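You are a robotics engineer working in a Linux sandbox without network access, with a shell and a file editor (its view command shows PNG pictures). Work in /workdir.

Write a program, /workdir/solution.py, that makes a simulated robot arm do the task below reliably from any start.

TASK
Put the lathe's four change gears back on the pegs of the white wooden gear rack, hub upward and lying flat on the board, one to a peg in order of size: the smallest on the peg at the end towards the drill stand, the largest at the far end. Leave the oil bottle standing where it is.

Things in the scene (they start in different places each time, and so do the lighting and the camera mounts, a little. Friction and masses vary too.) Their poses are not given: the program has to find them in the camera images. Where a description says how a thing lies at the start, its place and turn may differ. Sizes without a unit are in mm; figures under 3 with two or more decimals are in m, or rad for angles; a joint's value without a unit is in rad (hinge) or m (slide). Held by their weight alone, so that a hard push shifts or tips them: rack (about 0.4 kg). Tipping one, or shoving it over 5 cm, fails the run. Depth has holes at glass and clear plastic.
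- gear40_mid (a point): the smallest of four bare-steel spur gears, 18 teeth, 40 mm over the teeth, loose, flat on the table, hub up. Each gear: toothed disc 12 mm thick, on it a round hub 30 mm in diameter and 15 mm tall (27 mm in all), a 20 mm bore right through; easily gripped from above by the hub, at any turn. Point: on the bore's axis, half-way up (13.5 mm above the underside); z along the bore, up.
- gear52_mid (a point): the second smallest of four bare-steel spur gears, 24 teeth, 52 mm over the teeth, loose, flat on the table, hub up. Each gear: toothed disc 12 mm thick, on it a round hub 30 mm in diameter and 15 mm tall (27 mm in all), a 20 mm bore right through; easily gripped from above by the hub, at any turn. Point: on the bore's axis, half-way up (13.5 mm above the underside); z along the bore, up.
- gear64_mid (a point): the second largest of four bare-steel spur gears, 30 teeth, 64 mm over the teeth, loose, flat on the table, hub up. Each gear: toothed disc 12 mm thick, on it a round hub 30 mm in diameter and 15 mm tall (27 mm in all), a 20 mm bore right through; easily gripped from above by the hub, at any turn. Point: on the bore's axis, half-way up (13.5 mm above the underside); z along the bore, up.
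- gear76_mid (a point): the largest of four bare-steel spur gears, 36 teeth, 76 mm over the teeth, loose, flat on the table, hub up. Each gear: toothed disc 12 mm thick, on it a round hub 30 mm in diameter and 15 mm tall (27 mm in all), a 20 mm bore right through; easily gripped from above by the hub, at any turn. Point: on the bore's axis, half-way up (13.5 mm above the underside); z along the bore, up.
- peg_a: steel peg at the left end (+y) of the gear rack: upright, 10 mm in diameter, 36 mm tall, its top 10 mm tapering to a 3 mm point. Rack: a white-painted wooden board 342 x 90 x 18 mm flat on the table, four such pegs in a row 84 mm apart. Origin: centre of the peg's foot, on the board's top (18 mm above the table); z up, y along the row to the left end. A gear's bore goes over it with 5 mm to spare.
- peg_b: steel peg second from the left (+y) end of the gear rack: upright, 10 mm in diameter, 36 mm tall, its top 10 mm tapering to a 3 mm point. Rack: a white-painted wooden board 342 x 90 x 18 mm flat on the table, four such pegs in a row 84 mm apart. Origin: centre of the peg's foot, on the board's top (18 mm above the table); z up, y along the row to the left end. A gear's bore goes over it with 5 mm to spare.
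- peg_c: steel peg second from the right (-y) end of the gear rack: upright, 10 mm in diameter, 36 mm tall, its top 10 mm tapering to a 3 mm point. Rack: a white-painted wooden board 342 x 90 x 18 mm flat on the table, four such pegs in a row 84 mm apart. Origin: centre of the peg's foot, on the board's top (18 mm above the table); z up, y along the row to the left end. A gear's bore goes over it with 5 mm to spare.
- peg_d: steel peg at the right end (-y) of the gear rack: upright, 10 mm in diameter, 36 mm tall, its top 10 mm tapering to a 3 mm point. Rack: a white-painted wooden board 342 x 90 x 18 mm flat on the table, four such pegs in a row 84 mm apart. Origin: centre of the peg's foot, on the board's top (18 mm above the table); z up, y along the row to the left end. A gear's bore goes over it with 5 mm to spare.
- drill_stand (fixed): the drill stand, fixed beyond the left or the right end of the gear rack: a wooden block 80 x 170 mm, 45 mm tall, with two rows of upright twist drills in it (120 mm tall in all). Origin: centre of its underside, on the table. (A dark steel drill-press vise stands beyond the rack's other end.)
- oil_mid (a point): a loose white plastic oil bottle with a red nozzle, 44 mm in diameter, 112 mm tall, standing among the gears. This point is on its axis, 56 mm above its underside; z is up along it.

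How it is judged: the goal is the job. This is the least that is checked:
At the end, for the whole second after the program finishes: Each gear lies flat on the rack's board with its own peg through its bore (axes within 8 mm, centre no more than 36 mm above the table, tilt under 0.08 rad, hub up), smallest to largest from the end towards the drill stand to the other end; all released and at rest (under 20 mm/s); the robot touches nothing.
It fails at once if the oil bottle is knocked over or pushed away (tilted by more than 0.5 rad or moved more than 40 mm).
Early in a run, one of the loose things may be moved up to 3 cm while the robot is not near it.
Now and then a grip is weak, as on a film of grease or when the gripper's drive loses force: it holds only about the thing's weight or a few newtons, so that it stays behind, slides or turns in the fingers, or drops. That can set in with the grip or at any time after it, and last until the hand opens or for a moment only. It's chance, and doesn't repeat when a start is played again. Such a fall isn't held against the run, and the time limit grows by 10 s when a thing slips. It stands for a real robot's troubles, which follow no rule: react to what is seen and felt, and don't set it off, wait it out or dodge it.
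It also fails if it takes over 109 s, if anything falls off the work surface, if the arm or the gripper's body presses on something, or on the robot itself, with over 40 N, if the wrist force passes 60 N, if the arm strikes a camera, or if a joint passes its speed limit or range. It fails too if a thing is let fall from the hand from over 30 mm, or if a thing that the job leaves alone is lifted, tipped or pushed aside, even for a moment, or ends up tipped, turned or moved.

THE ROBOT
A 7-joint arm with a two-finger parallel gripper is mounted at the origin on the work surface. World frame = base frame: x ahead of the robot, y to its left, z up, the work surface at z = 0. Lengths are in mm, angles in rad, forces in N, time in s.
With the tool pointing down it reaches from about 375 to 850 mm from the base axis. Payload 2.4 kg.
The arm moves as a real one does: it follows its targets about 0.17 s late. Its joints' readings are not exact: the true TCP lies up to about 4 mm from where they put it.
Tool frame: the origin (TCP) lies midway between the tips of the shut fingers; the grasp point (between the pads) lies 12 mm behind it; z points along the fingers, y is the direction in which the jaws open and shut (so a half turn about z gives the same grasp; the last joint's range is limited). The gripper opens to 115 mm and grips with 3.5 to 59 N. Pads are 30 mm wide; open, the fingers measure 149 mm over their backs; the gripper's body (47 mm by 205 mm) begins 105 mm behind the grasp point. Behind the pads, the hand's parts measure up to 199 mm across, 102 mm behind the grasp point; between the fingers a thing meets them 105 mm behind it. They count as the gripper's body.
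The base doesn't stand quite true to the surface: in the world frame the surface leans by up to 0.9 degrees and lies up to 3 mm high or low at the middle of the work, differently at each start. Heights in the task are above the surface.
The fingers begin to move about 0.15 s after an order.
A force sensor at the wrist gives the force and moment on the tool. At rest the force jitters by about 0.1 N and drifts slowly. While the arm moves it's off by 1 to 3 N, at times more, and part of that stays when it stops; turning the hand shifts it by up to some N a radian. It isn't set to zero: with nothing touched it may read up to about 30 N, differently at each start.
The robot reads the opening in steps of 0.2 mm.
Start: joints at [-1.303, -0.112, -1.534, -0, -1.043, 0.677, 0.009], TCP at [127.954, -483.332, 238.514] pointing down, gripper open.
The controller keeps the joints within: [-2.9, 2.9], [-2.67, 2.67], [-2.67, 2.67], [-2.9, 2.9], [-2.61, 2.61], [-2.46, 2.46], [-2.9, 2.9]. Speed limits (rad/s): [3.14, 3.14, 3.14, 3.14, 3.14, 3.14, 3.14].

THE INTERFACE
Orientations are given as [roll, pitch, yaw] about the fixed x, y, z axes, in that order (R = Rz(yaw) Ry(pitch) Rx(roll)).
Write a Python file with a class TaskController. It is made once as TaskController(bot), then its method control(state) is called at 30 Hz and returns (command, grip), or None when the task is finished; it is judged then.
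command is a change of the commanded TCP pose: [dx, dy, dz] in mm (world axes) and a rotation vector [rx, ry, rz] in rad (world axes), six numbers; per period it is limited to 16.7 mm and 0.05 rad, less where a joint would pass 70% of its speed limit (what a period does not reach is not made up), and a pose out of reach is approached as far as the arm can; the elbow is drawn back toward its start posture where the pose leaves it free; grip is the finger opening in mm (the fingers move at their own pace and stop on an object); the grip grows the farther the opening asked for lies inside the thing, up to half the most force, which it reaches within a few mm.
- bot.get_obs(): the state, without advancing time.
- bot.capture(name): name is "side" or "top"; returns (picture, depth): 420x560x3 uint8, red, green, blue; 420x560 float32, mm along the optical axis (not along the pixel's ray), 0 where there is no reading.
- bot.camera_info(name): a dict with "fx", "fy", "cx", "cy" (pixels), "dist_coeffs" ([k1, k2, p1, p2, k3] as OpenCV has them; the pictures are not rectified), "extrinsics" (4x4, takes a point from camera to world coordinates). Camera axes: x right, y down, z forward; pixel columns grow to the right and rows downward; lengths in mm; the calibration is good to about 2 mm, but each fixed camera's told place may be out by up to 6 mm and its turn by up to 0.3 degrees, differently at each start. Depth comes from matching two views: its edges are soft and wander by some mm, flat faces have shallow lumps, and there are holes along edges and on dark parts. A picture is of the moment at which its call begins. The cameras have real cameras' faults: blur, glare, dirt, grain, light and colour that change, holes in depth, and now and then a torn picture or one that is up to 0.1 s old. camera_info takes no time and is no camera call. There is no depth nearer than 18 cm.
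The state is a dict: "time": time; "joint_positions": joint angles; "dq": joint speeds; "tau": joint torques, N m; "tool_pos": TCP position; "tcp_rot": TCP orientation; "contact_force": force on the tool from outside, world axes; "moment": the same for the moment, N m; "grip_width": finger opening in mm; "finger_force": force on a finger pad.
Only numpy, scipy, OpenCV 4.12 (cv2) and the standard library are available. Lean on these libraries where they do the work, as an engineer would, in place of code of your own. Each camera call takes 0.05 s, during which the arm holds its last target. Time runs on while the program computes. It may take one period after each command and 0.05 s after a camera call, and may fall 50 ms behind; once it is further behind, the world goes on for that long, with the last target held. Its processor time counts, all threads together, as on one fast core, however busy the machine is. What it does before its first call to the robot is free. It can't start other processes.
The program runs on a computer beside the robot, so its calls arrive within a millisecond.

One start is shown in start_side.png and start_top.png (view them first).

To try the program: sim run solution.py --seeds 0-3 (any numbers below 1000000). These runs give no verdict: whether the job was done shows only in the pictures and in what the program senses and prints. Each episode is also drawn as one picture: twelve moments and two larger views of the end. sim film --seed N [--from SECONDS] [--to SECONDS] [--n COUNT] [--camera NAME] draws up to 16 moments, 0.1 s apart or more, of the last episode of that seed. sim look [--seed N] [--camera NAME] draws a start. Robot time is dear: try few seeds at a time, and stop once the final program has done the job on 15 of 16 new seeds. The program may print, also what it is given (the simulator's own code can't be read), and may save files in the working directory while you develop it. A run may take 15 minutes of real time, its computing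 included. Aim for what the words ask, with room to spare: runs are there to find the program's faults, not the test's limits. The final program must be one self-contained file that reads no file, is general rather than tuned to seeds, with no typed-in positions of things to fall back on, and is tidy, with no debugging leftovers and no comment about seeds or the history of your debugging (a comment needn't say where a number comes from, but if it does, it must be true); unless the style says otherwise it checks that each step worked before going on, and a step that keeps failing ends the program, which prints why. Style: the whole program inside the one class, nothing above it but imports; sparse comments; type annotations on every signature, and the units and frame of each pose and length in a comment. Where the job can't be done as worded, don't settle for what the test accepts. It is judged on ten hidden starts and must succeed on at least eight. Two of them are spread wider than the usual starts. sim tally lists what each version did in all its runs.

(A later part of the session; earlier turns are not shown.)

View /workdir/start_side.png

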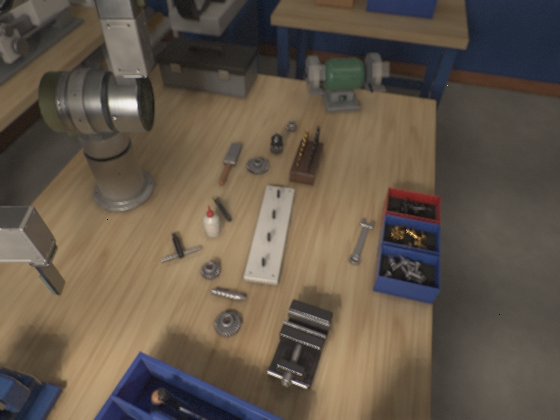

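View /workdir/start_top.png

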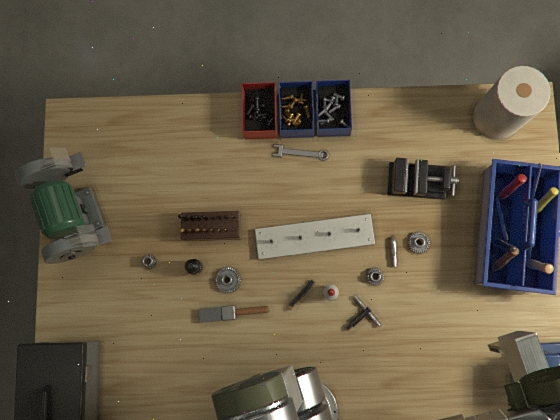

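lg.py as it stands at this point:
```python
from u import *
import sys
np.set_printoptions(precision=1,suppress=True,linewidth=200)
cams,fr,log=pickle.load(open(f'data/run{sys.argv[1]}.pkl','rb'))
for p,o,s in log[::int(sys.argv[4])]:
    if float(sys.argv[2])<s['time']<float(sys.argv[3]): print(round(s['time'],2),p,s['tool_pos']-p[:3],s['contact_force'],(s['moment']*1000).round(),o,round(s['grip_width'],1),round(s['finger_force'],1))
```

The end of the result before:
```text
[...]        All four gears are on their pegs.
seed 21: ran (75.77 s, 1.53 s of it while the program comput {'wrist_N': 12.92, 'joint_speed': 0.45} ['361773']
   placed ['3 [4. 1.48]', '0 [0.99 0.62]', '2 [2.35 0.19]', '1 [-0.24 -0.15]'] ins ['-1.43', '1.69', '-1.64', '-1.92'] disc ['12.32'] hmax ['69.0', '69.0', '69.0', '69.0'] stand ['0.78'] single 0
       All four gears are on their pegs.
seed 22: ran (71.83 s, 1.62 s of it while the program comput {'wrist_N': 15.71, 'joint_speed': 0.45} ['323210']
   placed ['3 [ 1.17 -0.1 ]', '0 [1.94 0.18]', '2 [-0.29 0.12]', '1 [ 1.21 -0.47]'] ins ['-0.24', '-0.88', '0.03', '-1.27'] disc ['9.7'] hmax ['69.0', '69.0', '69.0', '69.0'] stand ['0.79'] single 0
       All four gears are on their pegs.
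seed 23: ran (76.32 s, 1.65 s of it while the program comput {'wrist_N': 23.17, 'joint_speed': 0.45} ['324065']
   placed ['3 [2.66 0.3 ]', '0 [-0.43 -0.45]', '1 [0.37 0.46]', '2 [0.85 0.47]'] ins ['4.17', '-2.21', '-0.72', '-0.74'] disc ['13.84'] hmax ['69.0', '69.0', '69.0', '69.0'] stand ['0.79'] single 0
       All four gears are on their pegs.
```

```bash
cd /workdir; for k in 17 21; do grep -A72 "seed $k: ran" o.txt | grep -e grip -e shift -e grasp -e ' rack' -e insert; echo; done; python3 - <<'E'
import glob,pickle,numpy as np
for f in sorted(glob.glob('data/run*')):
    _,_,log=pickle.load(open(f,'rb'))
    w=np.array([s['grip_width'] for p,o,s in log]);F=np.array([s['finger_force'] for p,o,s in log]);o=np.array([o for p,o,s in log]);t=[s['time'] for _,_,s in log]
    ev=['%.1f:%.0f'%(t[k],F[k]) for k in range(8,len(log)) if (o[k-8:k]==14).all() and 25<w[k]<31 and F[k]<22 and abs(w[k-2]-w[k])<.6]
    gr=['%.1f:%.1f'%(t[k],F[k]) for k in range(0,len(log),2) if w[k]>40 and F[k]>.2]
    print(f,ev[:6],'graze',gr[:14])
E
python3 lg.py 324065 17 27 8
```

```text
    0.1 rack [586.81  43.34   1.75] 1.0
    0.1 grasp 2 [ 437.9  -280.66] 0.0 1.8 3.37 66.0
    5.1 grip 29.1 29.49 [ 0.14 -0.22 -0.61]
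    8.8 grip 28.46 29.5 [ 0.19 -0.17 -0.6 ]
    11.3 rack [586.81  43.36   1.75] 1.0
    11.3 shift [ 429.84 -275.35] [ 8.24 -5.48] err [6.32 1.25]
    11.3 grasp 2 [ 438.01 -280.85] 0.0 1.79 3.36 48.0
    15.0 grip 28.3 29.5 [ 0.13  0.29 -0.83]
    17.4 grip 28.46 29.5 [ 0.14  0.18 -0.51]
    22.4 insert -0.53 [0.51 0.22]
    25.5 rack [586.8   43.38   1.75] 1.0
    25.5 shift [577.18  85.94] [10.73 -6.55] err [ 2.83 -1.  ]
    25.5 grasp 1 [463.72  43.42] 0.0 2.47 4.04 48.0
    29.8 grip 28.3 29.5 [ 0.1  -0.01 -0.71]
    32.2 grip 28.46 29.5 [-0.65  0.03 -0.56]
    36.2 insert -2.06 [0.9  0.53]
    39.2 rack [586.65  43.5    1.75] 1.0
    39.2 shift [590.6    4.72] [14.52 -8.44] err [ 4.41 -2.16]
    39.2 grasp 0 [347.35 371.5 ] 0.0 3.2 4.77 48.0
    44.4 grip 28.78 29.5 [-0.    0.08 -0.72]
    46.8 grip 29.26 29.5 [ 0.19 -0.72 -0.58]
    52.6 insert -0.84 [ 0.35 -0.62]
    56.0 rack [586.65  43.44   1.75] 1.0
    56.0 shift [610.6  -82.77] [10.09 -5.56] err [-1.71  1.57]
    56.0 grasp 3 [ 408.42 -439.51] 0.0 1.53 3.1 48.0
    59.6 grip 28.78 29.5 [ 0.08 -0.23 -0.86]
    62.0 grip 29.26 29.5 [-0.04 -0.03 -0.02]
    68.1 insert 0.18 [0.17 0.82]
    71.3 rack [586.67  43.34   1.75] 1.0
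    71.3 shift [567.62 165.91] [ 9.57 -4.89] err [-2.68  2.44]
    0.1 rack [602.85 -31.39   1.28] 1.0
    0.1 grasp 3 [ 437.49 -192.14] 0.0 1.94 3.51 66.0
    5.1 grip 28.46 29.2 [ 0.57 -0.25 -0.57]

    0.1 rack [632.71  66.61   1.27] 1.0
    0.1 grasp 3 [421.92 129.72] 0.0 2.66 4.23 66.0
    5.8 grip 28.78 29.51 [ 0.02 -0.2  -0.62]
    9.4 grip 28.78 29.5 [ 0.61  0.27 -0.6 ]
    12.6 rack [632.71  66.64   1.27] 1.0
    12.6 shift [426.58 135.25] [-4.05 -5.26] err [ 1.9  -2.62]
    12.6 grasp 3 [422.51 130.02] 0.0 2.66 4.23 48.0
    17.1 grip 28.3 29.5 [-0.15 -0.13 -0.77]
    19.5 grip 28.46 29.5 [-0.25 -0.38 -0.52]
    23.9 insert -1.43 [1.75 1.11]
    27.4 rack [632.72  66.57   1.27] 1.0
    27.4 shift [674.12 188.36] [-6.38 -5.48] err [-2.28 -0.29]
    27.4 grasp 0 [489.7  435.68] 0.0 3.08 4.65 48.0
    32.9 grip 28.46 29.5 [ 0.38 -0.5  -0.97]
    35.3 grip 28.94 29.5 [ 0.85 -0.55  0.11]
    41.2 insert 1.69 [1.32 0.47]
    44.6 rack [632.72  66.54   1.27] 1.0
    44.6 shift [596.3  -53.16] [-4.89 -5.46] err [ 0.34 -0.13]
    44.6 grasp 2 [ 526.16 -247.51] 0.0 2.06 3.63 48.0
    48.3 grip 28.94 29.5 [ 0.27  0.71 -0.91]
    50.8 grip 29.41 29.5 [-0.25 -0.17 -0.43]
    56.1 insert -1.64 [ 1.33 -0.06]
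    59.2 rack [632.71  66.54   1.27] 1.0
    59.2 shift [647.52 106.83] [-6.57 -5.68] err [-1.   -0.24]
    59.2 grasp 1 [ 496.06 -365.56] 0.0 2.26 3.83 48.0
    63.0 grip 28.46 29.5 [-0.17 -0.18 -0.88]
    65.4 grip 28.78 29.5 [-0.59 -0.03 -0.45]
    70.9 insert -1.92 [0.44 0.27]
    73.8 rack [632.72  66.61   1.27] 1.0
    73.8 shift [620.01  26.35] [-4.87 -5.15] err [0.67 0.35]
    0.1 rack [548.21  29.13   1.67] 1.0
    0.1 grasp 3 [ 536.3  -243.14] 0.0 1.93 3.51 66.0
    5.2 grip 29.1 29.5 [ 0.49  0.29 -0.64]

data/run310902.pkl [] graze ['4.6:0.3', '4.8:1.6', '4.9:0.5', '5.0:0.5', '8.4:1.1', '8.4:1.0']
data/run312765.pkl ['21.3:12'] graze []
data/run323210.pkl [] graze []
data/run324065.pkl [] graze ['5.8:0.5']
data/run328094.pkl [] graze []
data/run329972.pkl [] graze []
data/run342420.pkl [] graze ['4.9:0.7', '36.5:1.5', '36.6:3.6']
data/run361773.pkl [] graze []
17.05 [387.3 179.6  20.    2.8] [-0.4  0.1 -0.8] [-10.3   6.9  -0.8] [  28.  -85. -434.] 14.0 48.0 0.0
17.32 [387.3 179.6  20.    2.8] [-0.2  0.1 -0.7] [-10.5   6.7  -0.7] [ -55.  -64. -455.] 14.0 28.3 29.5
17.58 [387.3 179.6  20.    2.8] [-0.1  0.3 -0.8] [-10.    7.   -1.1] [  33.  -82. -438.] 46.0 31.0 0.0
17.85 [387.3 179.6  20.    2.9] [ 0.1  0.4 -0.7] [-10.7   6.8  -1. ] [  33.  -79. -438.] 46.0 45.8 0.0
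18.12 [387.3 179.6  20.    3.2] [ 0.1  0.3 -0.7] [-10.9   7.8  -1.6] [  28.  -69. -420.] 46.0 46.0 0.0
18.38 [387.3 179.6  20.    3.6] [ 0.1  0.3 -0.7] [-11.5   7.1  -1. ] [  31.  -61. -356.] 46.0 46.0 0.0
18.65 [387.3 179.6  20.    4. ] [ 0.1  0.3 -0.7] [-10.7   6.5  -0.7] [  26.  -49. -235.] 46.0 46.0 0.0
18.92 [387.3 179.6  20.    4.3] [ 0.3  0.4 -0.7] [-11.1   6.4  -0.7] [ 31. -37. -96.] 46.0 46.0 0.0
19.18 [387.3 179.6  15.8   4.3] [0.3 0.4 3.2] [-11.6   5.9  -0.5] [ 16. -30.  24.] 46.0 46.0 0.0
19.45 [387.3 179.6  15.5   4.3] [-0.8 -0.1 -0.5] [-11.9   6.3  -1.3] [ 21. -19.  31.] 14.0 46.0 0.0
19.72 [387.3 179.6  15.5   4.3] [-0.4  0.1 -0.5] [-11.7   6.3  -1. ] [ 23. -33.  24.] 14.0 32.6 0.0
19.98 [387.3 179.6  20.9   4.3] [-0.2  0.1 -6. ] [-11.2   6.   -1.2] [ -63. -122.    6.] 14.0 28.5 29.5
20.25 [387.3 179.6  37.    4.3] [ -5.7  -2.1 -17. ] [-13.9   5.6  -7.5] [-128.  267.   21.] 14.0 28.5 29.5
20.52 [390.3 181.5  40.5   4.3] [-3.2 -1.5 -2.6] [-11.9   6.1  -5.2] [-1. -1. 26.] 14.0 28.5 29.5
20.78 [440.7 186.3  45.1   4.3] [-40.9  -1.9  -3. ] [-12.6   8.2  -5.9] [73. 74. 26.] 14.0 28.5 29.5
21.05 [501.5 195.4  62.2   4.3] [-45.1  -8.2 -13.1] [-11.1   6.4  -7.1] [-35. -44.  21.] 14.0 28.1 29.5
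21.32 [548.9 232.1  84.3   4.3] [-37.2 -28.5 -14.9] [-11.5   3.2  -5.9] [-218. -102.   21.] 14.0 28.1 29.5
21.58 [592.6 257.7  84.6   4.3] [-29.3 -19.2  -1.5] [-12.2   6.9  -6.7] [141. -97.  17.] 14.0 28.1 29.5
21.85 [596.4 258.4  84.6   4.3] [-3.4 -4.1 -3.8] [-10.    6.2  -7.1] [  19. -206.   18.] 14.0 28.1 29.5
22.12 [596.4 258.4  81.6   4.3] [-0.7 -0.7  2.6] [-11.3   6.3  -6.3] [ 20. -46.  17.] 14.0 28.1 29.5
22.38 [596.4 258.4  73.6   4.3] [-0.7  0.3  6.7] [-11.9   6.6  -6.6] [-27.  53.  33.] 14.0 28.1 29.5
22.65 [596.4 258.4  65.6   4.3] [0.9 1.  6. ] [-11.8   6.9  -6.1] [  7. -28.  17.] 14.0 28.1 29.5
22.92 [596.4 258.4  57.6   4.3] [-0.4  0.4  4.2] [-11.5   6.4  -6.4] [ 13. -53.  22.] 14.0 28.1 29.5
23.18 [596.4 258.4  49.6   4.3] [-0.5  0.3  4.3] [-11.    6.   -6.3] [ 16. -36.  24.] 14.0 28.1 29.5
23.45 [596.4 258.4  41.6   4.3] [-0.2  0.1  4.7] [-11.2   6.4  -5.8] [ 16. -43.  28.] 14.0 28.1 29.5
23.72 [596.4 258.4  33.6   4.3] [-0.2  0.2  4.9] [-11.7   6.6  -6.3] [ 51. -26.  25.] 14.0 28.1 29.5
23.98 [596.4 258.4  38.7   4.3] [ 1.8  0.2 -1. ] [-12.5   7.4   2.8] [181.   2.  35.] 48.0 28.1 29.5
24.25 [596.4 258.4  38.7   4.3] [ 0.8 -1.2 -1.7] [-11.1   6.6  -0.9] [ 28. -32.  24.] 48.0 44.8 0.0
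24.52 [596.4 258.4  44.4   4.3] [-0.1 -1.5 -7.4] [-11.1   6.6  -1.1] [ 39. -49.  23.] 48.0 48.0 0.0
24.78 [596.4 258.4  75.    4.3] [ -0.1  -1.6 -28.9] [-10.8   6.1  -1.2] [ 39. -64.  19.] 48.0 48.0 0.0
25.05 [603.5 226.6 155.    4.3] [ -7.2  29.5 -56.1] [-11.7   8.   -0.5] [143.  11.  14.] 48.0 48.0 0.0
25.32 [618.2 110.  170.2   4. ] [-5.5 88.  -6.2] [-12.    7.4  -1.3] [122. -13. -39.] 48.0 48.0 0.0
25.58 [610.1 -14.3 179.    3.7] [11.1 90.  -1. ] [-12.2   6.1  -3.8] [  27.  -57. -156.] 48.0 48.0 0.0
25.85 [ 576.7 -134.2  188.     3.4] [29.6 85.7 -0.8] [-12.9   9.2  -2.9] [  21.  -85. -262.] 48.0 48.0 0.0
26.12 [ 518.8 -244.3  197.3    3.1] [47.4 77.5 -0.8] [-11.4   5.6  -1.7] [  20.  -94. -349.] 48.0 48.0 0.0
26.38 [ 438.3 -339.1  206.8    2.8] [63.4 65.3 -0.8] [-10.2   7.2  -1. ] [  -2. -113. -409.] 48.0 48.0 0.0
26.65 [ 338.5 -413.2  216.8    2.4] [76.8 49.3 -0.8] [-9.7  5.4 -1.9] [  -7. -105. -432.] 48.0 48.0 0.0
26.92 [ 224.2 -461.8  227.     2.1] [86.4 30.  -0.9] [-7.   7.5 -2.1] [ -33. -105. -414.] 48.0 48.0 0.0
```

```bash
cd /workdir; cat solution.py | head -420; awk 'length>120{print FILENAME": "FNR": "length}' solution.py
```

```bash
cd /workdir; tail -n +421 solution.py
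```

```text
from collections import deque
from collections.abc import Generator
from typing import Any

import cv2
import numpy as np
from scipy import ndimage, optimize, sparse
from scipy.sparse import csgraph


class TaskController:
    """Puts the four change gears on the rack's pegs, the smallest towards the drill stand.

    Units: mm, rad, N, s. Frames:
      world: the robot's base frame, as its joint readings give it.
      map:   x, y as the top camera gives them. The small map-to-world shift is learnt by
             looking at gears that the hand has centred and let go.
    A "height" is measured from the table top, in either frame.
    """

    Steps = Generator[tuple[np.ndarray, float], None, Any]

    DT = 1 / 30  # s
    # Sizes of the things, mm, each in its own frame.
    GEAR_RADII = (20.0, 26.0, 32.0, 38.0)
    TOOTH_INSET = 2.2  # the blurred outline runs this far inside the tips of the teeth
    DISC_TOP, HUB_TOP, HUB_WIDTH = 12.0, 27.0, 30.0
    BOARD_SIZE, BOARD_TOP, PEG_TOP, PEG_PITCH = (342.0, 90.0), 18.0, 54.0, 84.0
    STAND_SIZE, STAND_BLOCK, STAND_TOP = (170.0, 80.0), 45.0, 120.0
    TALL, BOTTLE_TOP = 60.0, 112.0  # whatever stands higher than TALL may be the bottle
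    # The map's grid: first cell (x, y) and cell size in mm, map frame; rows run along x.
    GRID_ORIGIN, CELL, GRID_SHAPE = np.array([200.0, -700.0]), 2.0, (350, 700)
    WORK_MIDDLE = np.array([550.0, 0.0])  # mm, world; the table is about at z = 0 here

    BORE_RADIUS = 9.3
    RIM_HEIGHT, BORE_HEIGHT = 9.0, 24.0  # mm above a gear's underside: where these edges appear
    # The hand, mm, tool frame.
    PAD_WIDTH, FINGER_BACKS, BODY_SIZE, BODY_CLEAR = 30.0, 34.0, (205.0, 47.0), 104.0
    TIP_HEIGHT, TURN_HEIGHT = 15.5, 20.0  # mm, fingertips above a gear's underside: holding it, turning round it
    TRAVEL_HEIGHT = 160.0  # mm, of the empty hand's tips
    NARROW, WIDE = 48.0, 66.0  # mm, openings with and without a known map-to-world shift
    MAX_TRIES = 6

    def __init__(self, bot: Any) -> None:
        cv2.setNumThreads(1)
        self.bot = bot
        self.grid = self.GRID_ORIGIN + np.dstack(np.indices(self.GRID_SHAPE)) * self.CELL  # mm, map
        self.cameras = {name: bot.camera_info(name) for name in ("top", "side")}
        self.rays = {name: self.pixel_rays(info) for name, info in self.cameras.items()}
        self.state = bot.get_obs()
        x, y, z = self.state["tool_pos"]
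        yaw = np.unwrap([self.neutral_yaw(np.array([x, y])), self.state["tcp_rot"][2]])[1]
        self.home = np.array([x, y, z, yaw])  # mm and rad, world; out of the top camera's way
        self.pose = self.home.copy()  # the commanded x, y, z (mm) and yaw, world
        self.trail = deque([self.pose] * 6, maxlen=6)  # the latest commanded poses; the arm is at the oldest
        self.opening = self.WIDE  # mm
        self.views: dict[str, dict[str, np.ndarray]] = {}
        self.planes: dict[str, np.ndarray] = {}  # the table as each camera tells it
        self.side_shift = np.zeros(2)  # mm, from map to x, y as the side camera tells them
        self.heights = np.zeros(self.GRID_SHAPE)  # mm, on the map's grid
        self.rack = self.stand = None  # x, y (mm) and turn, map
        self.pegs = np.zeros((4, 2))  # mm, map, in the order of the gears
        self.gears: dict[int, np.ndarray] = {}  # x, y and the underside's height, mm, map
        self.shifts = np.zeros((0, 4))  # mm: x, y (map), and the shift to world found there
        self.table_offset = 0.0  # mm, the table's world z at WORK_MIDDLE, found by touch
        self.hang = self.TIP_HEIGHT  # mm that the held gear reaches below the fingertips
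        self.steps = self.run()

    def control(self, state: dict) -> tuple[np.ndarray, float] | None:
        self.state = state
        return next(self.steps, None)

    # ---- The job ----

    def run(self) -> Steps:
        try:
            yield from self.look()
            yield from self.calibrate()
            yield from self.rack_gears()
            print("All four gears are on their pegs.")
        except RuntimeError as trouble:
            print(f"Stopped: {trouble}")

    def look(self) -> Steps:
        """Parks the arm and maps the table."""
        yield from self.travel(self.home)
        yield from self.wait(0.1)
        for _ in range(self.MAX_TRIES):
            missing = self.survey()
            if missing is None:
                return
            yield from self.wait(0.2)
        raise RuntimeError(f"Cannot make out {missing}")

    def calibrate(self) -> Steps:
        """Centres a gear under the hand and looks where it is then, which ties map to world."""
        def suitability(rank: int) -> float:
            xy = self.gears[rank][:2]  # mm, map
            distance = np.linalg.norm(self.grid - xy, axis=2)
            obstacles = self.obstacles(rank)
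            room = min(distance[obstacles > self.DISC_TOP].min() + 15, distance[obstacles > self.TALL].min() - 20, 80)
            remoteness = np.linalg.norm(xy - self.pegs[rank]) + 2 * np.linalg.norm(xy - self.WORK_MIDDLE)
            return room - 0.02 * remoteness - 10 * (rank == 0) - 10 * tries[rank]

        self.shifts = np.zeros((0, 4))
        tries = [0] * 4
        while sum(tries) < self.MAX_TRIES:
            rank = max(self.gears, key=suitability)
            tries[rank] += 1
            hold = yield from self.grasp(rank, careful=True)
            left_at = self.state["tool_pos"][:2].copy()  # mm, world
            yield from self.release()
            yield from self.look()
            if hold == "level" and self.learn_shift(rank, left_at, 18):
                return
        raise RuntimeError("Could not centre a gear under the hand to calibrate the camera")

    def rack_gears(self) -> Steps:
        def order(rank: int) -> tuple[float, float]:
            # A stray on the board may block a peg. Otherwise: nearest to where the shift was last found.
            return -self.gears[rank][2], float(np.linalg.norm(self.gears[rank][:2] - self.shifts[-1, :2]))

        tries = [0] * 4
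        while loose := [rank for rank in self.gears if not self.on_peg(rank)]:
            rank = min(loose, key=order)
            name = f"The {2 * self.GEAR_RADII[rank]:.0f} mm gear"
            if tries[rank] == self.MAX_TRIES:
                raise RuntimeError(f"{name} is not on its peg after {tries[rank]} tries")
            hold = yield from self.grasp(rank, careful=tries[rank] > 0)
            tries[rank] += 1
            seated = (hold == "level" and (yield from self.carry(rank, self.pegs[rank], self.BOARD_TOP))
                      and (yield from self.insert()))
            if hold and not seated and self.holding():
                print(f"{name} was askew or missed its peg: setting it down on the table.")
                yield from self.set_aside(rank)
            slipped = hold and not self.holding()
            if slipped or not hold:
                print(f"{name} {'slipped out of the fingers' if slipped else 'was not gripped'}: looking again.")
            left_at = self.state["tool_pos"][:2].copy()  # mm, world
            yield from self.release()
            if seated:
                self.gears[rank] = np.append(self.pegs[rank], self.BOARD_TOP)
            yield from self.look()
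            if seated:
                self.learn_shift(rank, left_at, 9)
            if len(self.shifts) == 1 and not slipped and (hold == "level" or sum(tries) == 1):
                print("The calibration was not borne out: repeating it.")
                yield from self.calibrate()

    def on_peg(self, rank: int) -> bool:
        return bool(np.linalg.norm(self.gears[rank][:2] - self.pegs[rank]) < 8)

    def grasp(self, rank: int, careful: bool) -> Steps:
        """Grips the hub, twice at right angles where there is room, so as to centre it.

        A careful grasp opens wider and feels for the height of the disc. Gives "level",
        "askew" for a gear that was propped up on something, or None if nothing is held.
        """
        seen, base = self.gears[rank][:2], self.gears[rank][2]  # mm, map
        xy = self.to_world(seen)  # mm, world
        leaning = 0 < self.box_distance(seen, self.rack, self.BOARD_SIZE) < self.GEAR_RADII[rank] - 1
        if leaning:
            # On the board's edge: the pads get further down the hub from its low side.
            ways = self.unit(np.arange(16) * np.pi / 8)
            xy = xy + 7 * ways[np.argmax(self.box_distance(seen + ways, self.rack, self.BOARD_SIZE))]
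        for opening in (self.WIDE, self.NARROW) if careful else (self.NARROW,):
            first, last = self.choose_yaws(rank, seen, base, opening, self.neutral_yaw(xy), may_turn=True)
            if first != last:
                break
        self.opening = opening
        floor = self.table_z(xy) + base  # mm, world z of the gear's underside
        top = self.heights[np.linalg.norm(self.grid - seen, axis=2) < self.GEAR_RADII[rank]].max() - base  # mm
        yield from self.travel(np.array([*xy, floor + max(self.HUB_TOP, top + 6) + 12 + 6 * careful, first]))
        yield from self.settle()
        touched = yield from self.lower(floor + (self.TIP_HEIGHT if careful else self.TURN_HEIGHT), 30)
        if leaning or (touched is not None and touched > floor + self.TURN_HEIGHT - 1):
            self.hang = self.pose[2] - floor + 2
            return "askew" if (yield from self.grip(tolerance=12)) else None
        if (careful or first != last) and not (yield from self.grip()):
            return None
        if careful or touched is not None:
            yield from self.open_to(self.HUB_WIDTH + 3)
            if touched is None:
                touched = yield from self.lower(floor + 2, 20)
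            if touched is not None:
                floor = touched - self.DISC_TOP
                if not len(self.shifts):
                    self.table_offset += floor - base - self.table_z(xy)
            yield from self.follow([self.at_z(floor + self.TURN_HEIGHT)], 100, 0.1)
            yield from self.wait(0.1)
        if first != last:
            yield from self.open_to(opening - 2)
            yield from self.follow([np.append(self.pose[:3], last)], 100, 0.2)
        yield from self.lower(floor + self.TIP_HEIGHT, 25)
        self.hang = self.TIP_HEIGHT
        return "level" if (yield from self.grip()) else None

    def carry(self, rank: int, goal: np.ndarray, base: float) -> Steps:
        """Takes the held gear low, round tall things, to hover over goal (mm, map)."""
        start = 2 * self.pose[:2] - self.to_world(self.pose[:2])  # mm, map
        route = self.plan_route(rank, start, goal)
        yaw, _ = self.choose_yaws(rank, goal, base, self.NARROW, self.pose[3], may_turn=False)
        xy = np.array([self.to_world(point) for point in route[:, :2]])  # mm, world
        z = route[:, 2] + self.hang + [self.table_z(point) for point in xy]  # mm, world
        path = np.column_stack([xy, z, np.linspace(self.pose[3], yaw, len(z))])
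        for leg, speed, ramp in ((path[:1], 70, 0.3), (path, 260, 0.25)):
            for command in self.follow(leg, speed, ramp):
                yield command
                if not self.holding():
                    return False
        yield from self.settle()
        return self.holding()

    def insert(self) -> Steps:
        """Lowers the held gear over the peg below it, feeling around if it lands on the point."""
        centre, hover = self.pose[:2].copy(), self.pose[2]  # mm, world
        seat = self.table_z(centre) + self.BOARD_TOP + self.TIP_HEIGHT  # mm, world z of the tips
        for k, nudge in enumerate([np.zeros(2), *(8 * self.unit(np.arange(5) * 2 * np.pi / 5))]):
            if k:
                yield from self.follow([np.array([*self.pose[:2], hover, self.pose[3]])], 100, 0.1)
                yield from self.follow([np.array([*(centre + nudge), hover, self.pose[3]])], 100, 0.1)
                yield from self.settle()
            touched = yield from self.lower(seat - 8, 30, loaded=True)
            if not self.holding():
                return False
            if touched is not None and touched < seat + 18:
                return True
        return False

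    def set_aside(self, rank: int) -> Steps:
        """Puts the held gear down on the nearest free stretch of table."""
        room = ndimage.distance_transform_edt(self.obstacles(rank) < 9) * self.CELL
        cost = np.linalg.norm(self.grid - self.pose[:2], axis=2) + 20 * np.maximum(70 - room, 0)
        cost[~self.in_reach(self.grid)] = np.inf
        if (yield from self.carry(rank, self.grid.reshape(-1, 2)[np.argmin(cost)], 0)):
            yield from self.lower(self.table_z(self.pose[:2]) + 6, 30, loaded=True)

    # ---- What the hand has learnt about the frames ----

    def to_world(self, xy: np.ndarray) -> np.ndarray:
        """From map to world, mm: midway between the two cameras, plus the kriged shifts found so far."""
        def covariance(a: np.ndarray, b: np.ndarray) -> np.ndarray:
            return 64 + 18 * np.exp(-np.sum((a[:, None] - b) ** 2, axis=2) / (2 * 600 ** 2))  # mm^2

        places, prior = self.shifts[:, :2], self.side_shift / 2
        weights = np.linalg.solve(covariance(places, places) + np.eye(len(places)), self.shifts[:, 2:] - prior)
        return xy + prior + covariance(xy[None], places)[0] @ weights

    def table_z(self, xy: np.ndarray) -> float:
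        """The table's z at xy, mm, world."""
        slope = (self.planes["top"][:2] + self.planes["side"][:2]) / 2
        return float((xy - self.WORK_MIDDLE) @ slope + self.table_offset)

    def learn_shift(self, rank: int, left_at: np.ndarray, limit: float) -> bool:
        """Pairs where a gear was left (mm, world) with where it is seen, if within limit (mm)."""
        seen = self.gears[rank][:2]
        plausible = bool(np.linalg.norm(left_at - self.to_world(seen)) < limit)
        if plausible:
            self.shifts = np.vstack([self.shifts, [*seen, *(left_at - seen)]])
        return plausible

    # ---- Planning ----

    @staticmethod
    def neutral_yaw(xy: np.ndarray) -> float:
        """The yaw at xy (mm, world) that has the last joint in the middle of its range."""
        return float(np.pi + np.arctan2(xy[1], xy[0]))

    @staticmethod
    def in_reach(xy: np.ndarray) -> np.ndarray:
        """Whether xy (... x 2, mm, world) is well within the arm's reach."""
        radius = np.linalg.norm(xy, axis=-1)
        return (radius > 390) & (radius < 790)

    def obstacles(self, rank: int) -> np.ndarray:
        """Heights (mm, map grid) without that gear, and with what is too thin to show in depth."""
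        def within(xy: np.ndarray, radius: float) -> np.ndarray:
            return (self.grid[:, :1, 0] - xy[0]) ** 2 + (self.grid[:1, :, 1] - xy[1]) ** 2 < radius ** 2

        own = self.gears[rank]
        heights = np.where(within(own, self.GEAR_RADII[rank] + 10) & (self.heights < own[2] + 40), 0, self.heights)
        known = [(self.box_distance(self.grid, self.rack, self.BOARD_SIZE) < 0, self.BOARD_TOP),
                 (self.box_distance(self.grid, self.stand, self.STAND_SIZE) < 0, self.STAND_TOP),
                 (heights > self.TALL, self.BOTTLE_TOP)]
        known += [(within(peg, 5), self.PEG_TOP) for peg in self.pegs]
        for other, gear in self.gears.items():
            if other != rank:
                known += [(within(gear, self.GEAR_RADII[other]), gear[2] + self.DISC_TOP),
                          (within(gear, self.HUB_WIDTH / 2), gear[2] + self.HUB_TOP)]
        for area, height in known:
            heights[area] = np.maximum(heights[area], height)
        return heights

    def choose_yaws(self, rank: int, xy: np.ndarray, base: float, opening: float, liked: float,
                    may_turn: bool) -> tuple[float, float]:
        """First and last yaw (world) for the hand on a gear at xy (mm, map) and height base (mm).

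        They are a quarter turn apart if the hand may turn and has room to at that opening (mm).
        """
        distance = np.linalg.norm(self.grid - xy, axis=2)
        near = (distance > self.HUB_WIDTH / 2) & (distance < 130)
        points, heights = self.grid[near], self.obstacles(rank)[near] - base
        yaws = self.neutral_yaw(xy) + np.arange(-15, 16) * np.pi / 24
        parts = [(points[heights > self.DISC_TOP], (opening + self.FINGER_BACKS, self.PAD_WIDTH), 12, 1.0),
                 (points[heights > self.TALL], (opening + self.FINGER_BACKS, self.PAD_WIDTH), 20, 1.0),
                 (points[heights > self.BODY_CLEAR + self.DISC_TOP], self.BODY_SIZE, 15, 0.2),
                 (points[heights > self.STAND_TOP], self.BODY_SIZE, 20, 1.0)]
        crowding = np.array([max(weight * (wanted - self.box_distance(part, np.append(xy, yaw + np.pi / 2), size).min(initial=wanted))
                                 for part, size, wanted, weight in parts) for yaw in yaws])
        single = crowding + 0.5 * np.abs(yaws - liked)
        swept = np.lib.stride_tricks.sliding_window_view(crowding, 13).max(axis=1) + 0.5 * np.abs(yaws[6:-6] - liked)
        if may_turn and swept.min() < 10:
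            return yaws[np.argmin(swept)], yaws[np.argmin(swept) + 12]
        return yaws[np.argmin(single)], yaws[np.argmin(single)]

    def plan_route(self, rank: int, start: np.ndarray, goal: np.ndarray) -> np.ndarray:
        """Waypoints (x, y, height of the gear's underside; mm, map) from start to goal."""
        def spread(grid: np.ndarray, radius: int) -> np.ndarray:
            return cv2.dilate(grid, cv2.getStructuringElement(cv2.MORPH_ELLIPSE, (2 * radius + 1,) * 2))

        nodes = self.grid[::4, ::4]
        obstacles = self.obstacles(rank)
        tall = (spread(obstacles, 4) > self.TALL) & (obstacles > self.HUB_TOP)
        gaps = ndimage.distance_transform_edt(~tall) * self.CELL  # mm to the nearest tall thing
        # Next to a tall thing, an end of the route is still reached low, by heading away from it.
        wanted = np.min([self.lookup(gaps, end) - 6 + 0.6 * np.linalg.norm(nodes - end, axis=2) for end in (start, goal)], axis=0)
        blocked = gaps[::4, ::4] < np.minimum(wanted, 52)
        everything, low_things = (spread(spread(grid, 2)[::4, ::4], 6) for grid in (obstacles, obstacles * ~tall))
        below = np.where(blocked, everything, low_things)  # mm, the highest thing within 50 mm
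        cost = (1 + np.clip(below - 10, 0, 50) / 12 + 60 * blocked + np.maximum(85 - gaps[::4, ::4], 0) / 6
                + 30 * ~self.in_reach(nodes) + 30 * (spread(everything, 9) > self.STAND_TOP + 10)).ravel()
        index = np.arange(cost.size).reshape(below.shape)
        links = [(index[:-1], index[1:]), (index[:, :-1], index[:, 1:]),
                 (index[:-1, :-1], index[1:, 1:]), (index[:-1, 1:], index[1:, :-1])]
        a, b = (np.concatenate([link[end].ravel() for link in links]) for end in (0, 1))
        nodes = nodes.reshape(-1, 2)
        weights = (cost[a] + cost[b]) * np.linalg.norm(nodes[a] - nodes[b], axis=1)
        first, last = (np.argmin(np.linalg.norm(nodes - end, axis=1)) for end in (start, goal))
        _, onward = csgraph.dijkstra(sparse.csr_matrix((weights, (a, b)), (cost.size,) * 2), False, last, True)
        chain = [first, first]
        while chain[-1] != last:
            chain.append(onward[chain[-1]])
        route = nodes[chain]
        route[0], route[-1] = start, goal
        heights = ndimage.maximum_filter1d(np.maximum(below.ravel()[chain], 10), 7) + 15
        apart = np.abs(np.subtract.outer(np.arange(len(chain)), np.arange(len(chain))))
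        return np.column_stack([route, np.max(heights - 8 * apart, axis=1)])

    # ---- Moving ----

    def step(self, pose: np.ndarray, trim: bool = False) -> tuple[np.ndarray, float]:
        """The command for pose (x, y, z in mm, yaw; world); trim works off the arm's standing error."""
        change = pose - self.pose
        self.pose = pose
        self.trail.append(pose)
        shift = change[:3] + 0.07 * trim * np.clip(self.trail[0][:3] - self.state["tool_pos"], -3, 3)
        return np.array([*shift, 0, 0, change[3]]), self.opening

    def at_z(self, z: float) -> np.ndarray:
        """The commanded pose, moved to z (mm, world)."""
        return np.array([*self.pose[:2], z, self.pose[3]])

    def wait(self, seconds: float, trim: bool = False) -> Steps:
        for _ in range(round(seconds / self.DT)):
            yield self.step(self.pose, trim)

    def settle(self) -> Steps:
        yield from self.wait(0.27)
        for _ in range(20):
            if np.linalg.norm(self.pose[:3] - self.state["tool_pos"]) < 1.5:
                break
            yield self.step(self.pose, trim=True)

    def follow(self, waypoints: np.ndarray | list, speed: float | np.ndarray, ramp: float) -> Steps:
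        """Runs through waypoints (x, y, z in mm, yaw; world) at speed (mm/s), ramping in ramp (s)."""
        path = np.vstack([self.pose, *waypoints])
        legs = np.diff(path, axis=0)
        times = np.append(0, np.cumsum(np.maximum(np.linalg.norm(legs[:, :3], axis=1) / speed, np.abs(legs[:, 3]) / 1.4)))
        width = round(ramp / self.DT)
        clock = np.arange(1 - width, np.ceil(times[-1] / self.DT) + width) * self.DT
        smooth = [np.convolve(np.interp(clock, times, axis), np.ones(width) / width, "valid") for axis in path.T]
        for pose in np.transpose(smooth)[1:]:
            yield self.step(pose)

    def travel(self, goal: np.ndarray) -> Steps:
        """Takes the empty hand up, round the base and down to goal (x, y, z in mm, yaw; world)."""
        if np.allclose(goal, self.pose):
            return
        ends = [(np.hypot(x, y), np.arctan2(y, x), max(z, self.TRAVEL_HEIGHT), yaw) for x, y, z, yaw in (self.pose, goal)]
        radius, bearing, z, yaw = np.linspace(*ends, 30).T
        arc = np.column_stack([radius[:, None] * self.unit(bearing), z, yaw])
        clear = self.pose + (0, 0, 20 * (self.pose[2] < 100), 0)  # slowly, until the fingers are off the hub
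        yield from self.follow([clear, *arc, goal], np.array([55] + [470] * 30 + [350]), 0.3)

    def lower(self, limit: float, speed: float, loaded: bool = False) -> Steps:
        """Sinks at speed (mm/s) to z = limit (mm, world). Gives the z of a contact, or None."""
        forces = [self.state["contact_force"][2]] * 4
        while self.trail[0][2] > limit and (self.holding() or not loaded):
            forces.append(self.state["contact_force"][2])
            if forces[-1] - np.median(forces[-30:]) > 4.5:
                touched = float(self.state["tool_pos"][2])
                yield self.step(self.at_z(touched + 3))
                yield from self.wait(0.1)
                yield self.step(self.at_z(touched + 1))
                return touched
            yield self.step(self.at_z(max(self.pose[2] - speed * self.DT, limit)), trim=True)
        return None

    def holding(self) -> bool:
        return bool(self.state["grip_width"] > self.HUB_WIDTH - 10)

    def grip(self, tolerance: float = 4) -> Steps:
        """Shuts the fingers; true if they stop on something as wide as a hub, within tolerance (mm)."""
        self.opening = self.HUB_WIDTH - 16
        widths = []
        while len(widths) < 9 or (np.ptp(widths[-3:]) > 0.3 and len(widths) < 40):
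            yield self.step(self.pose)
            widths.append(self.state["grip_width"])
        return self.holding() and abs(widths[-1] - self.HUB_WIDTH) < tolerance

solution.py: 308: 134
solution.py: 326: 130
solution.py: 378: 122
solution.py: 389: 122
solution.py: 561: 121
solution.py: 604: 128
```

```text
    def open_to(self, opening: float) -> Steps:
        """Opens the fingers to opening (mm)."""
        self.opening = opening
        for _ in range(45):
            if self.state["grip_width"] > opening - 1.5:
                return
            yield self.step(self.pose)
        raise RuntimeError("the gripper does not open")

    def release(self) -> Steps:
        yield from self.open_to(max(self.opening, self.NARROW))

    # ---- Seeing ----

    def capture(self, name: str, count: int) -> np.ndarray:
        """Renews that camera's view; gives its points (x, y as it tells them, height; mm)."""
        pictures, depths = zip(*(self.bot.capture(name) for _ in range(count)))
        readings = np.count_nonzero(depths, axis=0)
        valid = readings > count // 2
        depth = np.sum(depths, axis=0)[valid] / readings[valid]
        points = self.cameras[name]["extrinsics"][:3, 3] + self.rays[name][valid] * depth[:, None]
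        plane = self.fit_table(points)
        self.planes.setdefault(name, plane)
        points[:, 2] -= (points[:, :2] - self.WORK_MIDDLE) @ plane[:2] + plane[2]
        height = np.full(valid.shape, self.HUB_TOP, np.float32)  # a hole may be a gear
        height[valid] = points[:, 2]
        stack = np.array(pictures)
        log = np.log((stack.sum(0, dtype=np.float32) - stack.max(0) - stack.min(0)) / (count - 2) + 8)
        yellow = (log[..., 0] + log[..., 1]) / 2 - log[..., 2]
        red = log[..., 0] - log[..., 2]
        table = np.abs(height) < 2
        self.views[name] = {"yellow": yellow / np.median(yellow[table]), "red": red / np.median(red[table]),
                            "light": log[..., 1].copy(), "height": cv2.blur(height, (5, 5))}
        return points

    @staticmethod
    def pixel_rays(info: dict) -> np.ndarray:
        """Each pixel's ray in world axes, per mm of depth."""
        matrix = np.array([[info["fx"], 0, info["cx"]], [0, info["fy"], info["cy"]], [0, 0, 1]])
        pixels = np.dstack(np.meshgrid(np.arange(560.0), np.arange(420.0)))
        flat = cv2.undistortPoints(pixels.reshape(-1, 1, 2), matrix, info["dist_coeffs"])
        rays = cv2.convertPointsToHomogeneous(flat).reshape(420, 560, 3)
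        return rays @ info["extrinsics"][:3, :3].T

    def fit_table(self, points: np.ndarray) -> np.ndarray:
        """The table's slopes in x and y and its z (mm) at WORK_MIDDLE, in the points' frame."""
        local = points[::7] - np.append(self.WORK_MIDDLE, 0)
        local = local[np.all(np.abs(local) < (300, 550, 35), axis=1)]
        design = np.column_stack([local[:, :2], np.ones(len(local))])
        inliers = np.ones(len(local), bool)
        for tolerance in (10, 7, 5, 5, 5):  # mm
            plane = np.linalg.lstsq(design[inliers], local[inliers, 2], rcond=None)[0]
            inliers = np.abs(design @ plane - local[:, 2]) < tolerance
        return plane

    def sample(self, channel: str, xy: np.ndarray, height: float | np.ndarray, name: str = "top") -> np.ndarray:
        """A camera's view at the points xy (m x n x 2, mm, as it tells them) and height (mm)."""
        info, plane = self.cameras[name], self.planes[name]
        pose = info["extrinsics"]
        z = height + (xy - self.WORK_MIDDLE) @ plane[:2] + plane[2]
        local = (np.dstack([xy, z]) - pose[:3, 3]) @ pose[:3, :3]
        u, v = local[..., 0] / local[..., 2], local[..., 1] / local[..., 2]
        k1, k2, _, _, k3 = info["dist_coeffs"]
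        stretch = np.polyval([k3, k2, k1, 1], u * u + v * v)
        cols, rows = u * stretch * info["fx"] + info["cx"], v * stretch * info["fy"] + info["cy"]
        return cv2.remap(self.views[name][channel], np.float32(cols), np.float32(rows), cv2.INTER_CUBIC,
                         borderMode=cv2.BORDER_REPLICATE)

    def lookup(self, grid: np.ndarray, xy: np.ndarray) -> np.ndarray:
        """A map grid's values at xy (... x 2, mm, map)."""
        cells = np.rint((xy - self.GRID_ORIGIN) / self.CELL).astype(int)
        cells = np.clip(cells, 0, np.array(self.GRID_SHAPE) - 1)
        return grid[cells[..., 0], cells[..., 1]]

    @staticmethod
    def unit(angle: float | np.ndarray) -> np.ndarray:
        return np.stack([np.cos(angle), np.sin(angle)], axis=-1)

    def axes(self, angle: float) -> np.ndarray:
        return self.unit(np.array([angle, angle + np.pi / 2]))

    def box_distance(self, xy: np.ndarray, pose: np.ndarray, size: tuple[float, float]) -> np.ndarray:
        """Distance (mm, negative inside) from xy to a rectangle at pose (x, y, turn; map)."""
        beyond = np.abs((xy - pose[:2]) @ self.axes(pose[2]).T) - np.array(size) / 2
        along, across = beyond[..., 0], beyond[..., 1]
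        return np.where((along > 0) & (across > 0), np.hypot(along, across), np.maximum(along, across))

    def match_box(self, mask: np.ndarray, size: tuple[float, float]) -> tuple[np.ndarray, float]:
        """Pose (x, y in mm, turn; map) of the rectangle that best fits the mask, and the fit."""
        coarse = cv2.blur(mask.astype(np.float32), (3, 3))[::3, ::3]
        reach = int(size[0] / (6 * self.CELL)) + 4
        patch = np.dstack(np.mgrid[-reach:reach + 1, -reach:reach + 1]) * 3 * self.CELL
        best, best_fit = np.zeros(3), -np.inf
        for angle in np.linspace(0, np.pi, 48, endpoint=False):
            distance = self.box_distance(patch, np.array([0, 0, angle]), size)
            kernel = (1.5 * (distance < 0) - 0.5 * (distance < 12)) / np.sum(distance < 0)
            _, fit, _, (col, row) = cv2.minMaxLoc(cv2.filter2D(coarse, -1, kernel, borderType=cv2.BORDER_CONSTANT))
            if fit > best_fit:
                best, best_fit = np.append(self.grid[3 * row, 3 * col], angle), fit
        return best, best_fit

    @staticmethod
    def strongest_rise(profile: np.ndarray, offsets: np.ndarray) -> np.ndarray:
        """Where each row of profile rises fastest, interpolated between the offsets (mm)."""
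        rise = ndimage.gaussian_filter1d(profile, 2, order=1)
        peak = np.argmax(rise, axis=1)
        weight = np.maximum(rise - 0.5 * rise.max(axis=1, keepdims=True), 1e-9)
        weight *= np.abs(offsets - offsets[peak, None]) < 4
        return weight @ offsets / weight.sum(axis=1)

    def refine_rack(self, name: str, pose: np.ndarray) -> tuple[np.ndarray, float]:
        """Fits pose (x, y in mm, turn; map) to the board's outline; also the share that agrees."""
        half = np.array(self.BOARD_SIZE) / 2
        sides = [(np.column_stack([np.linspace(-160, 160, 40), np.full(40, s * half[1])]), (0, s)) for s in (-1, 1)]
        sides += [(np.column_stack([np.full(14, s * half[0]), np.linspace(-36, 36, 14)]), (s, 0)) for s in (-1, 1)]
        outline = np.vstack([points for points, _ in sides])  # mm, rack frame
        normals = np.vstack([np.tile(normal, (len(points), 1)) for points, normal in sides])
        lever = outline[:, 0] * normals[:, 1] - outline[:, 1] * normals[:, 0]
        design = np.column_stack([normals, lever])
        for reach in (28, 12, 6):  # mm
            offsets = np.arange(-reach, reach + 0.1, 0.5)
            axes = self.axes(pose[2])
            points, outward = pose[:2] + outline @ axes, normals @ axes
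            # Where the camera sees a side face, the outline lies about half-way down it.
            facing = np.sum((self.cameras[name]["extrinsics"][:2, 3] - points) * outward, axis=1) > 0
            profile = self.sample("yellow", points[:, None] + offsets[:, None] * outward[:, None],
                                  np.where(facing, self.BOARD_TOP / 2, self.BOARD_TOP)[:, None], name)
            edge = self.strongest_rise(profile, offsets)
            step = self.robust_solve(design, edge)
            pose = pose + np.append(step[:2] @ axes, step[2])
        return pose, float(np.mean(np.abs(design @ step - edge) < 2.5))

    @staticmethod
    def robust_solve(design: np.ndarray, values: np.ndarray) -> np.ndarray:
        def residual(x: np.ndarray) -> np.ndarray:
            return design @ x - values

        start = np.linalg.lstsq(design, values, rcond=None)[0]
        return optimize.least_squares(residual, start, loss="cauchy", x_scale="jac", ftol=1e-4).x

    def fit_circle(self, xy: np.ndarray, height: float, radius: float, is_bore: bool) -> tuple[np.ndarray, float, float]:
        """Centre (mm, map), radius (mm) and roundness of a circular edge at that height (mm)."""
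        outward = self.unit(np.linspace(0, 2 * np.pi, 48, endpoint=False))
        design = np.column_stack([outward, np.ones(len(outward))])
        for reach in (6, 5):  # mm
            offsets = np.arange(-reach, reach + 0.1, 0.5)
            rays = xy + (radius + offsets[:, None]) * outward[:, None]
            on_board = self.box_distance(xy + radius * outward, self.rack, self.BOARD_SIZE) < 0
            profile = np.where(is_bore | on_board[:, None],
                               self.sample("light", rays, height), self.sample("yellow", rays, height))
            edge = self.strongest_rise(profile, offsets)
            step = self.robust_solve(design, edge)
            xy, radius = xy + step[:2], radius + step[2]
        return xy, radius, float(np.mean(np.abs(design @ step - edge) < 2))

    def ring_votes(self, rise: np.ndarray, radius: float) -> np.ndarray:
        """How well the gradient (2 x map grid) points outward at that radius (mm) round each cell."""
        patch = np.mgrid[-22:23, -22:23] * self.CELL
        distance = np.maximum(np.hypot(*patch), 1)
        ring = np.exp(-0.5 * ((distance - radius) / 1.2) ** 2)
        return sum(cv2.filter2D(part, -1, ring / ring.sum() * along / distance) for part, along in zip(rise, patch))

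    def gradient(self, channel: str, height: float) -> np.ndarray:
        """The top view's gradient on the map grid at that height (mm), levelled off at length 1."""
        rise = np.array(np.gradient(cv2.GaussianBlur(self.sample(channel, self.grid, height), (0, 0), 0.7)))
        return rise / (np.hypot(*rise) + 0.04)

    def find_gears(self) -> dict[int, np.ndarray]:
        """Gears by rank of size: (x, y, height of the underside) in mm, map."""
        # Steel is greyer than the table and darker than the board; a bore is darker than its hub.
        on_board = self.box_distance(self.grid, self.rack, self.BOARD_SIZE) < 0
        rise = np.where(on_board, self.gradient("light", self.RIM_HEIGHT), self.gradient("yellow", self.RIM_HEIGHT))
        radii = np.array(self.GEAR_RADII) - self.TOOTH_INSET
        rims = np.array([self.ring_votes(rise, radius) for radius in radii])
        bores = cv2.dilate(self.ring_votes(self.gradient("light", self.BORE_HEIGHT), self.BORE_RADIUS), np.ones((3, 3)))
        low = cv2.dilate(self.heights, np.ones((15, 15))) < 45 + self.BOARD_TOP * on_board
        votes = low * (rims.max(axis=0) + bores) / 2
        peaks = (votes == cv2.dilate(votes, np.ones((25, 25)))) & (votes > 0.3)
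        eye = self.cameras["top"]["extrinsics"][:3, 3]  # mm, map
        places, scores = [], []
        for row, col in np.argwhere(peaks)[np.argsort(-votes[peaks])[:12]]:
            base = self.BOARD_TOP * on_board[row, col]
            xy = self.grid[row, col] + (eye[:2] - self.grid[row, col]) * base / eye[2]
            rim, radius, rim_roundness = self.fit_circle(xy, base + self.RIM_HEIGHT, radii[np.argmax(rims[:, row, col])], False)
            bore, bore_radius, bore_roundness = self.fit_circle(xy, base + self.BORE_HEIGHT, self.BORE_RADIUS, True)
            # On the board, shadows blur the rim's place and size.
            xy, tolerance = (bore, 9) if base else ((rim + bore) / 2, 5)
            ring = xy + self.side_shift + 12 * self.unit(np.arange(12) * np.pi / 6)
            hub = self.sample("height", ring[None], base + self.HUB_TOP, "side").mean() - base
            quality = votes[row, col] * (rim_roundness + bore_roundness) / 2 * np.interp(hub, (5, 11), (0, 1))
            expected = [rank in self.gears and np.linalg.norm(self.gears[rank][:2] - xy) < 8 for rank in range(4)]
            places.append(np.append(xy, base))
            scores.append(quality * (np.exp(-((radius - radii) / tolerance) ** 2) + expected))
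        scores = np.reshape(scores, (-1, len(radii)))
        scores[scores < 0.35] = 0
        pairs = zip(*optimize.linear_sum_assignment(scores ** 2, maximize=True))
        return {int(rank): places[k] for k, rank in pairs if scores[k, rank] > 0}

    def map_heights(self, points: np.ndarray) -> np.ndarray:
        """Heights (mm) on the map grid from points (x, y, height; mm, map)."""
        cells = np.rint((points[:, :2] - self.GRID_ORIGIN) / self.CELL).astype(int)
        inside = np.all((cells >= 0) & (cells < self.GRID_SHAPE), axis=1)
        heights = np.full(self.GRID_SHAPE, -np.inf)
        np.maximum.at(heights, tuple(cells[inside].T), points[inside, 2])
        nearest = ndimage.distance_transform_edt(np.isinf(heights), return_distances=False, return_indices=True)
        return cv2.medianBlur(heights[tuple(nearest)].astype(np.float32), 5)

    def survey(self) -> str | None:
        """Maps the table; names what it could not make out, if anything."""
        self.heights = self.map_heights(self.capture("top", 5))
        self.capture("side", 3)
        rack, fit = (None, 0.0) if self.rack is None else self.refine_rack("top", self.rack)
        if fit < 0.8:
            white = (self.sample("yellow", self.grid, self.BOARD_TOP) < 0.7) & (np.abs(self.heights - 25) < 16)
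            rack, fit = self.refine_rack("top", self.match_box(white, self.BOARD_SIZE)[0])
        if fit < 0.6:
            return "the rack"
        if self.stand is None:
            brown = (self.sample("red", self.grid, self.STAND_BLOCK) > 0.5) & (np.abs(self.heights - 48) < 14)
            stand, fit = self.match_box(brown, self.STAND_SIZE)
            if fit < 0.4:
                return "the drill stand"
            self.stand = stand
            from_side, fit = self.refine_rack("side", rack)
            self.side_shift = (from_side - rack)[:2] * (fit > 0.4)
        self.rack = rack
        along = self.unit(rack[2]) * np.sign(self.unit(rack[2]) @ (rack[:2] - self.stand[:2]))
        self.pegs = rack[:2] + np.outer(np.arange(4) - 1.5, along) * self.PEG_PITCH
        found = self.find_gears()
        if len(found) < len(self.GEAR_RADII):
            return "all four gears"
        self.gears = found
        return None
```

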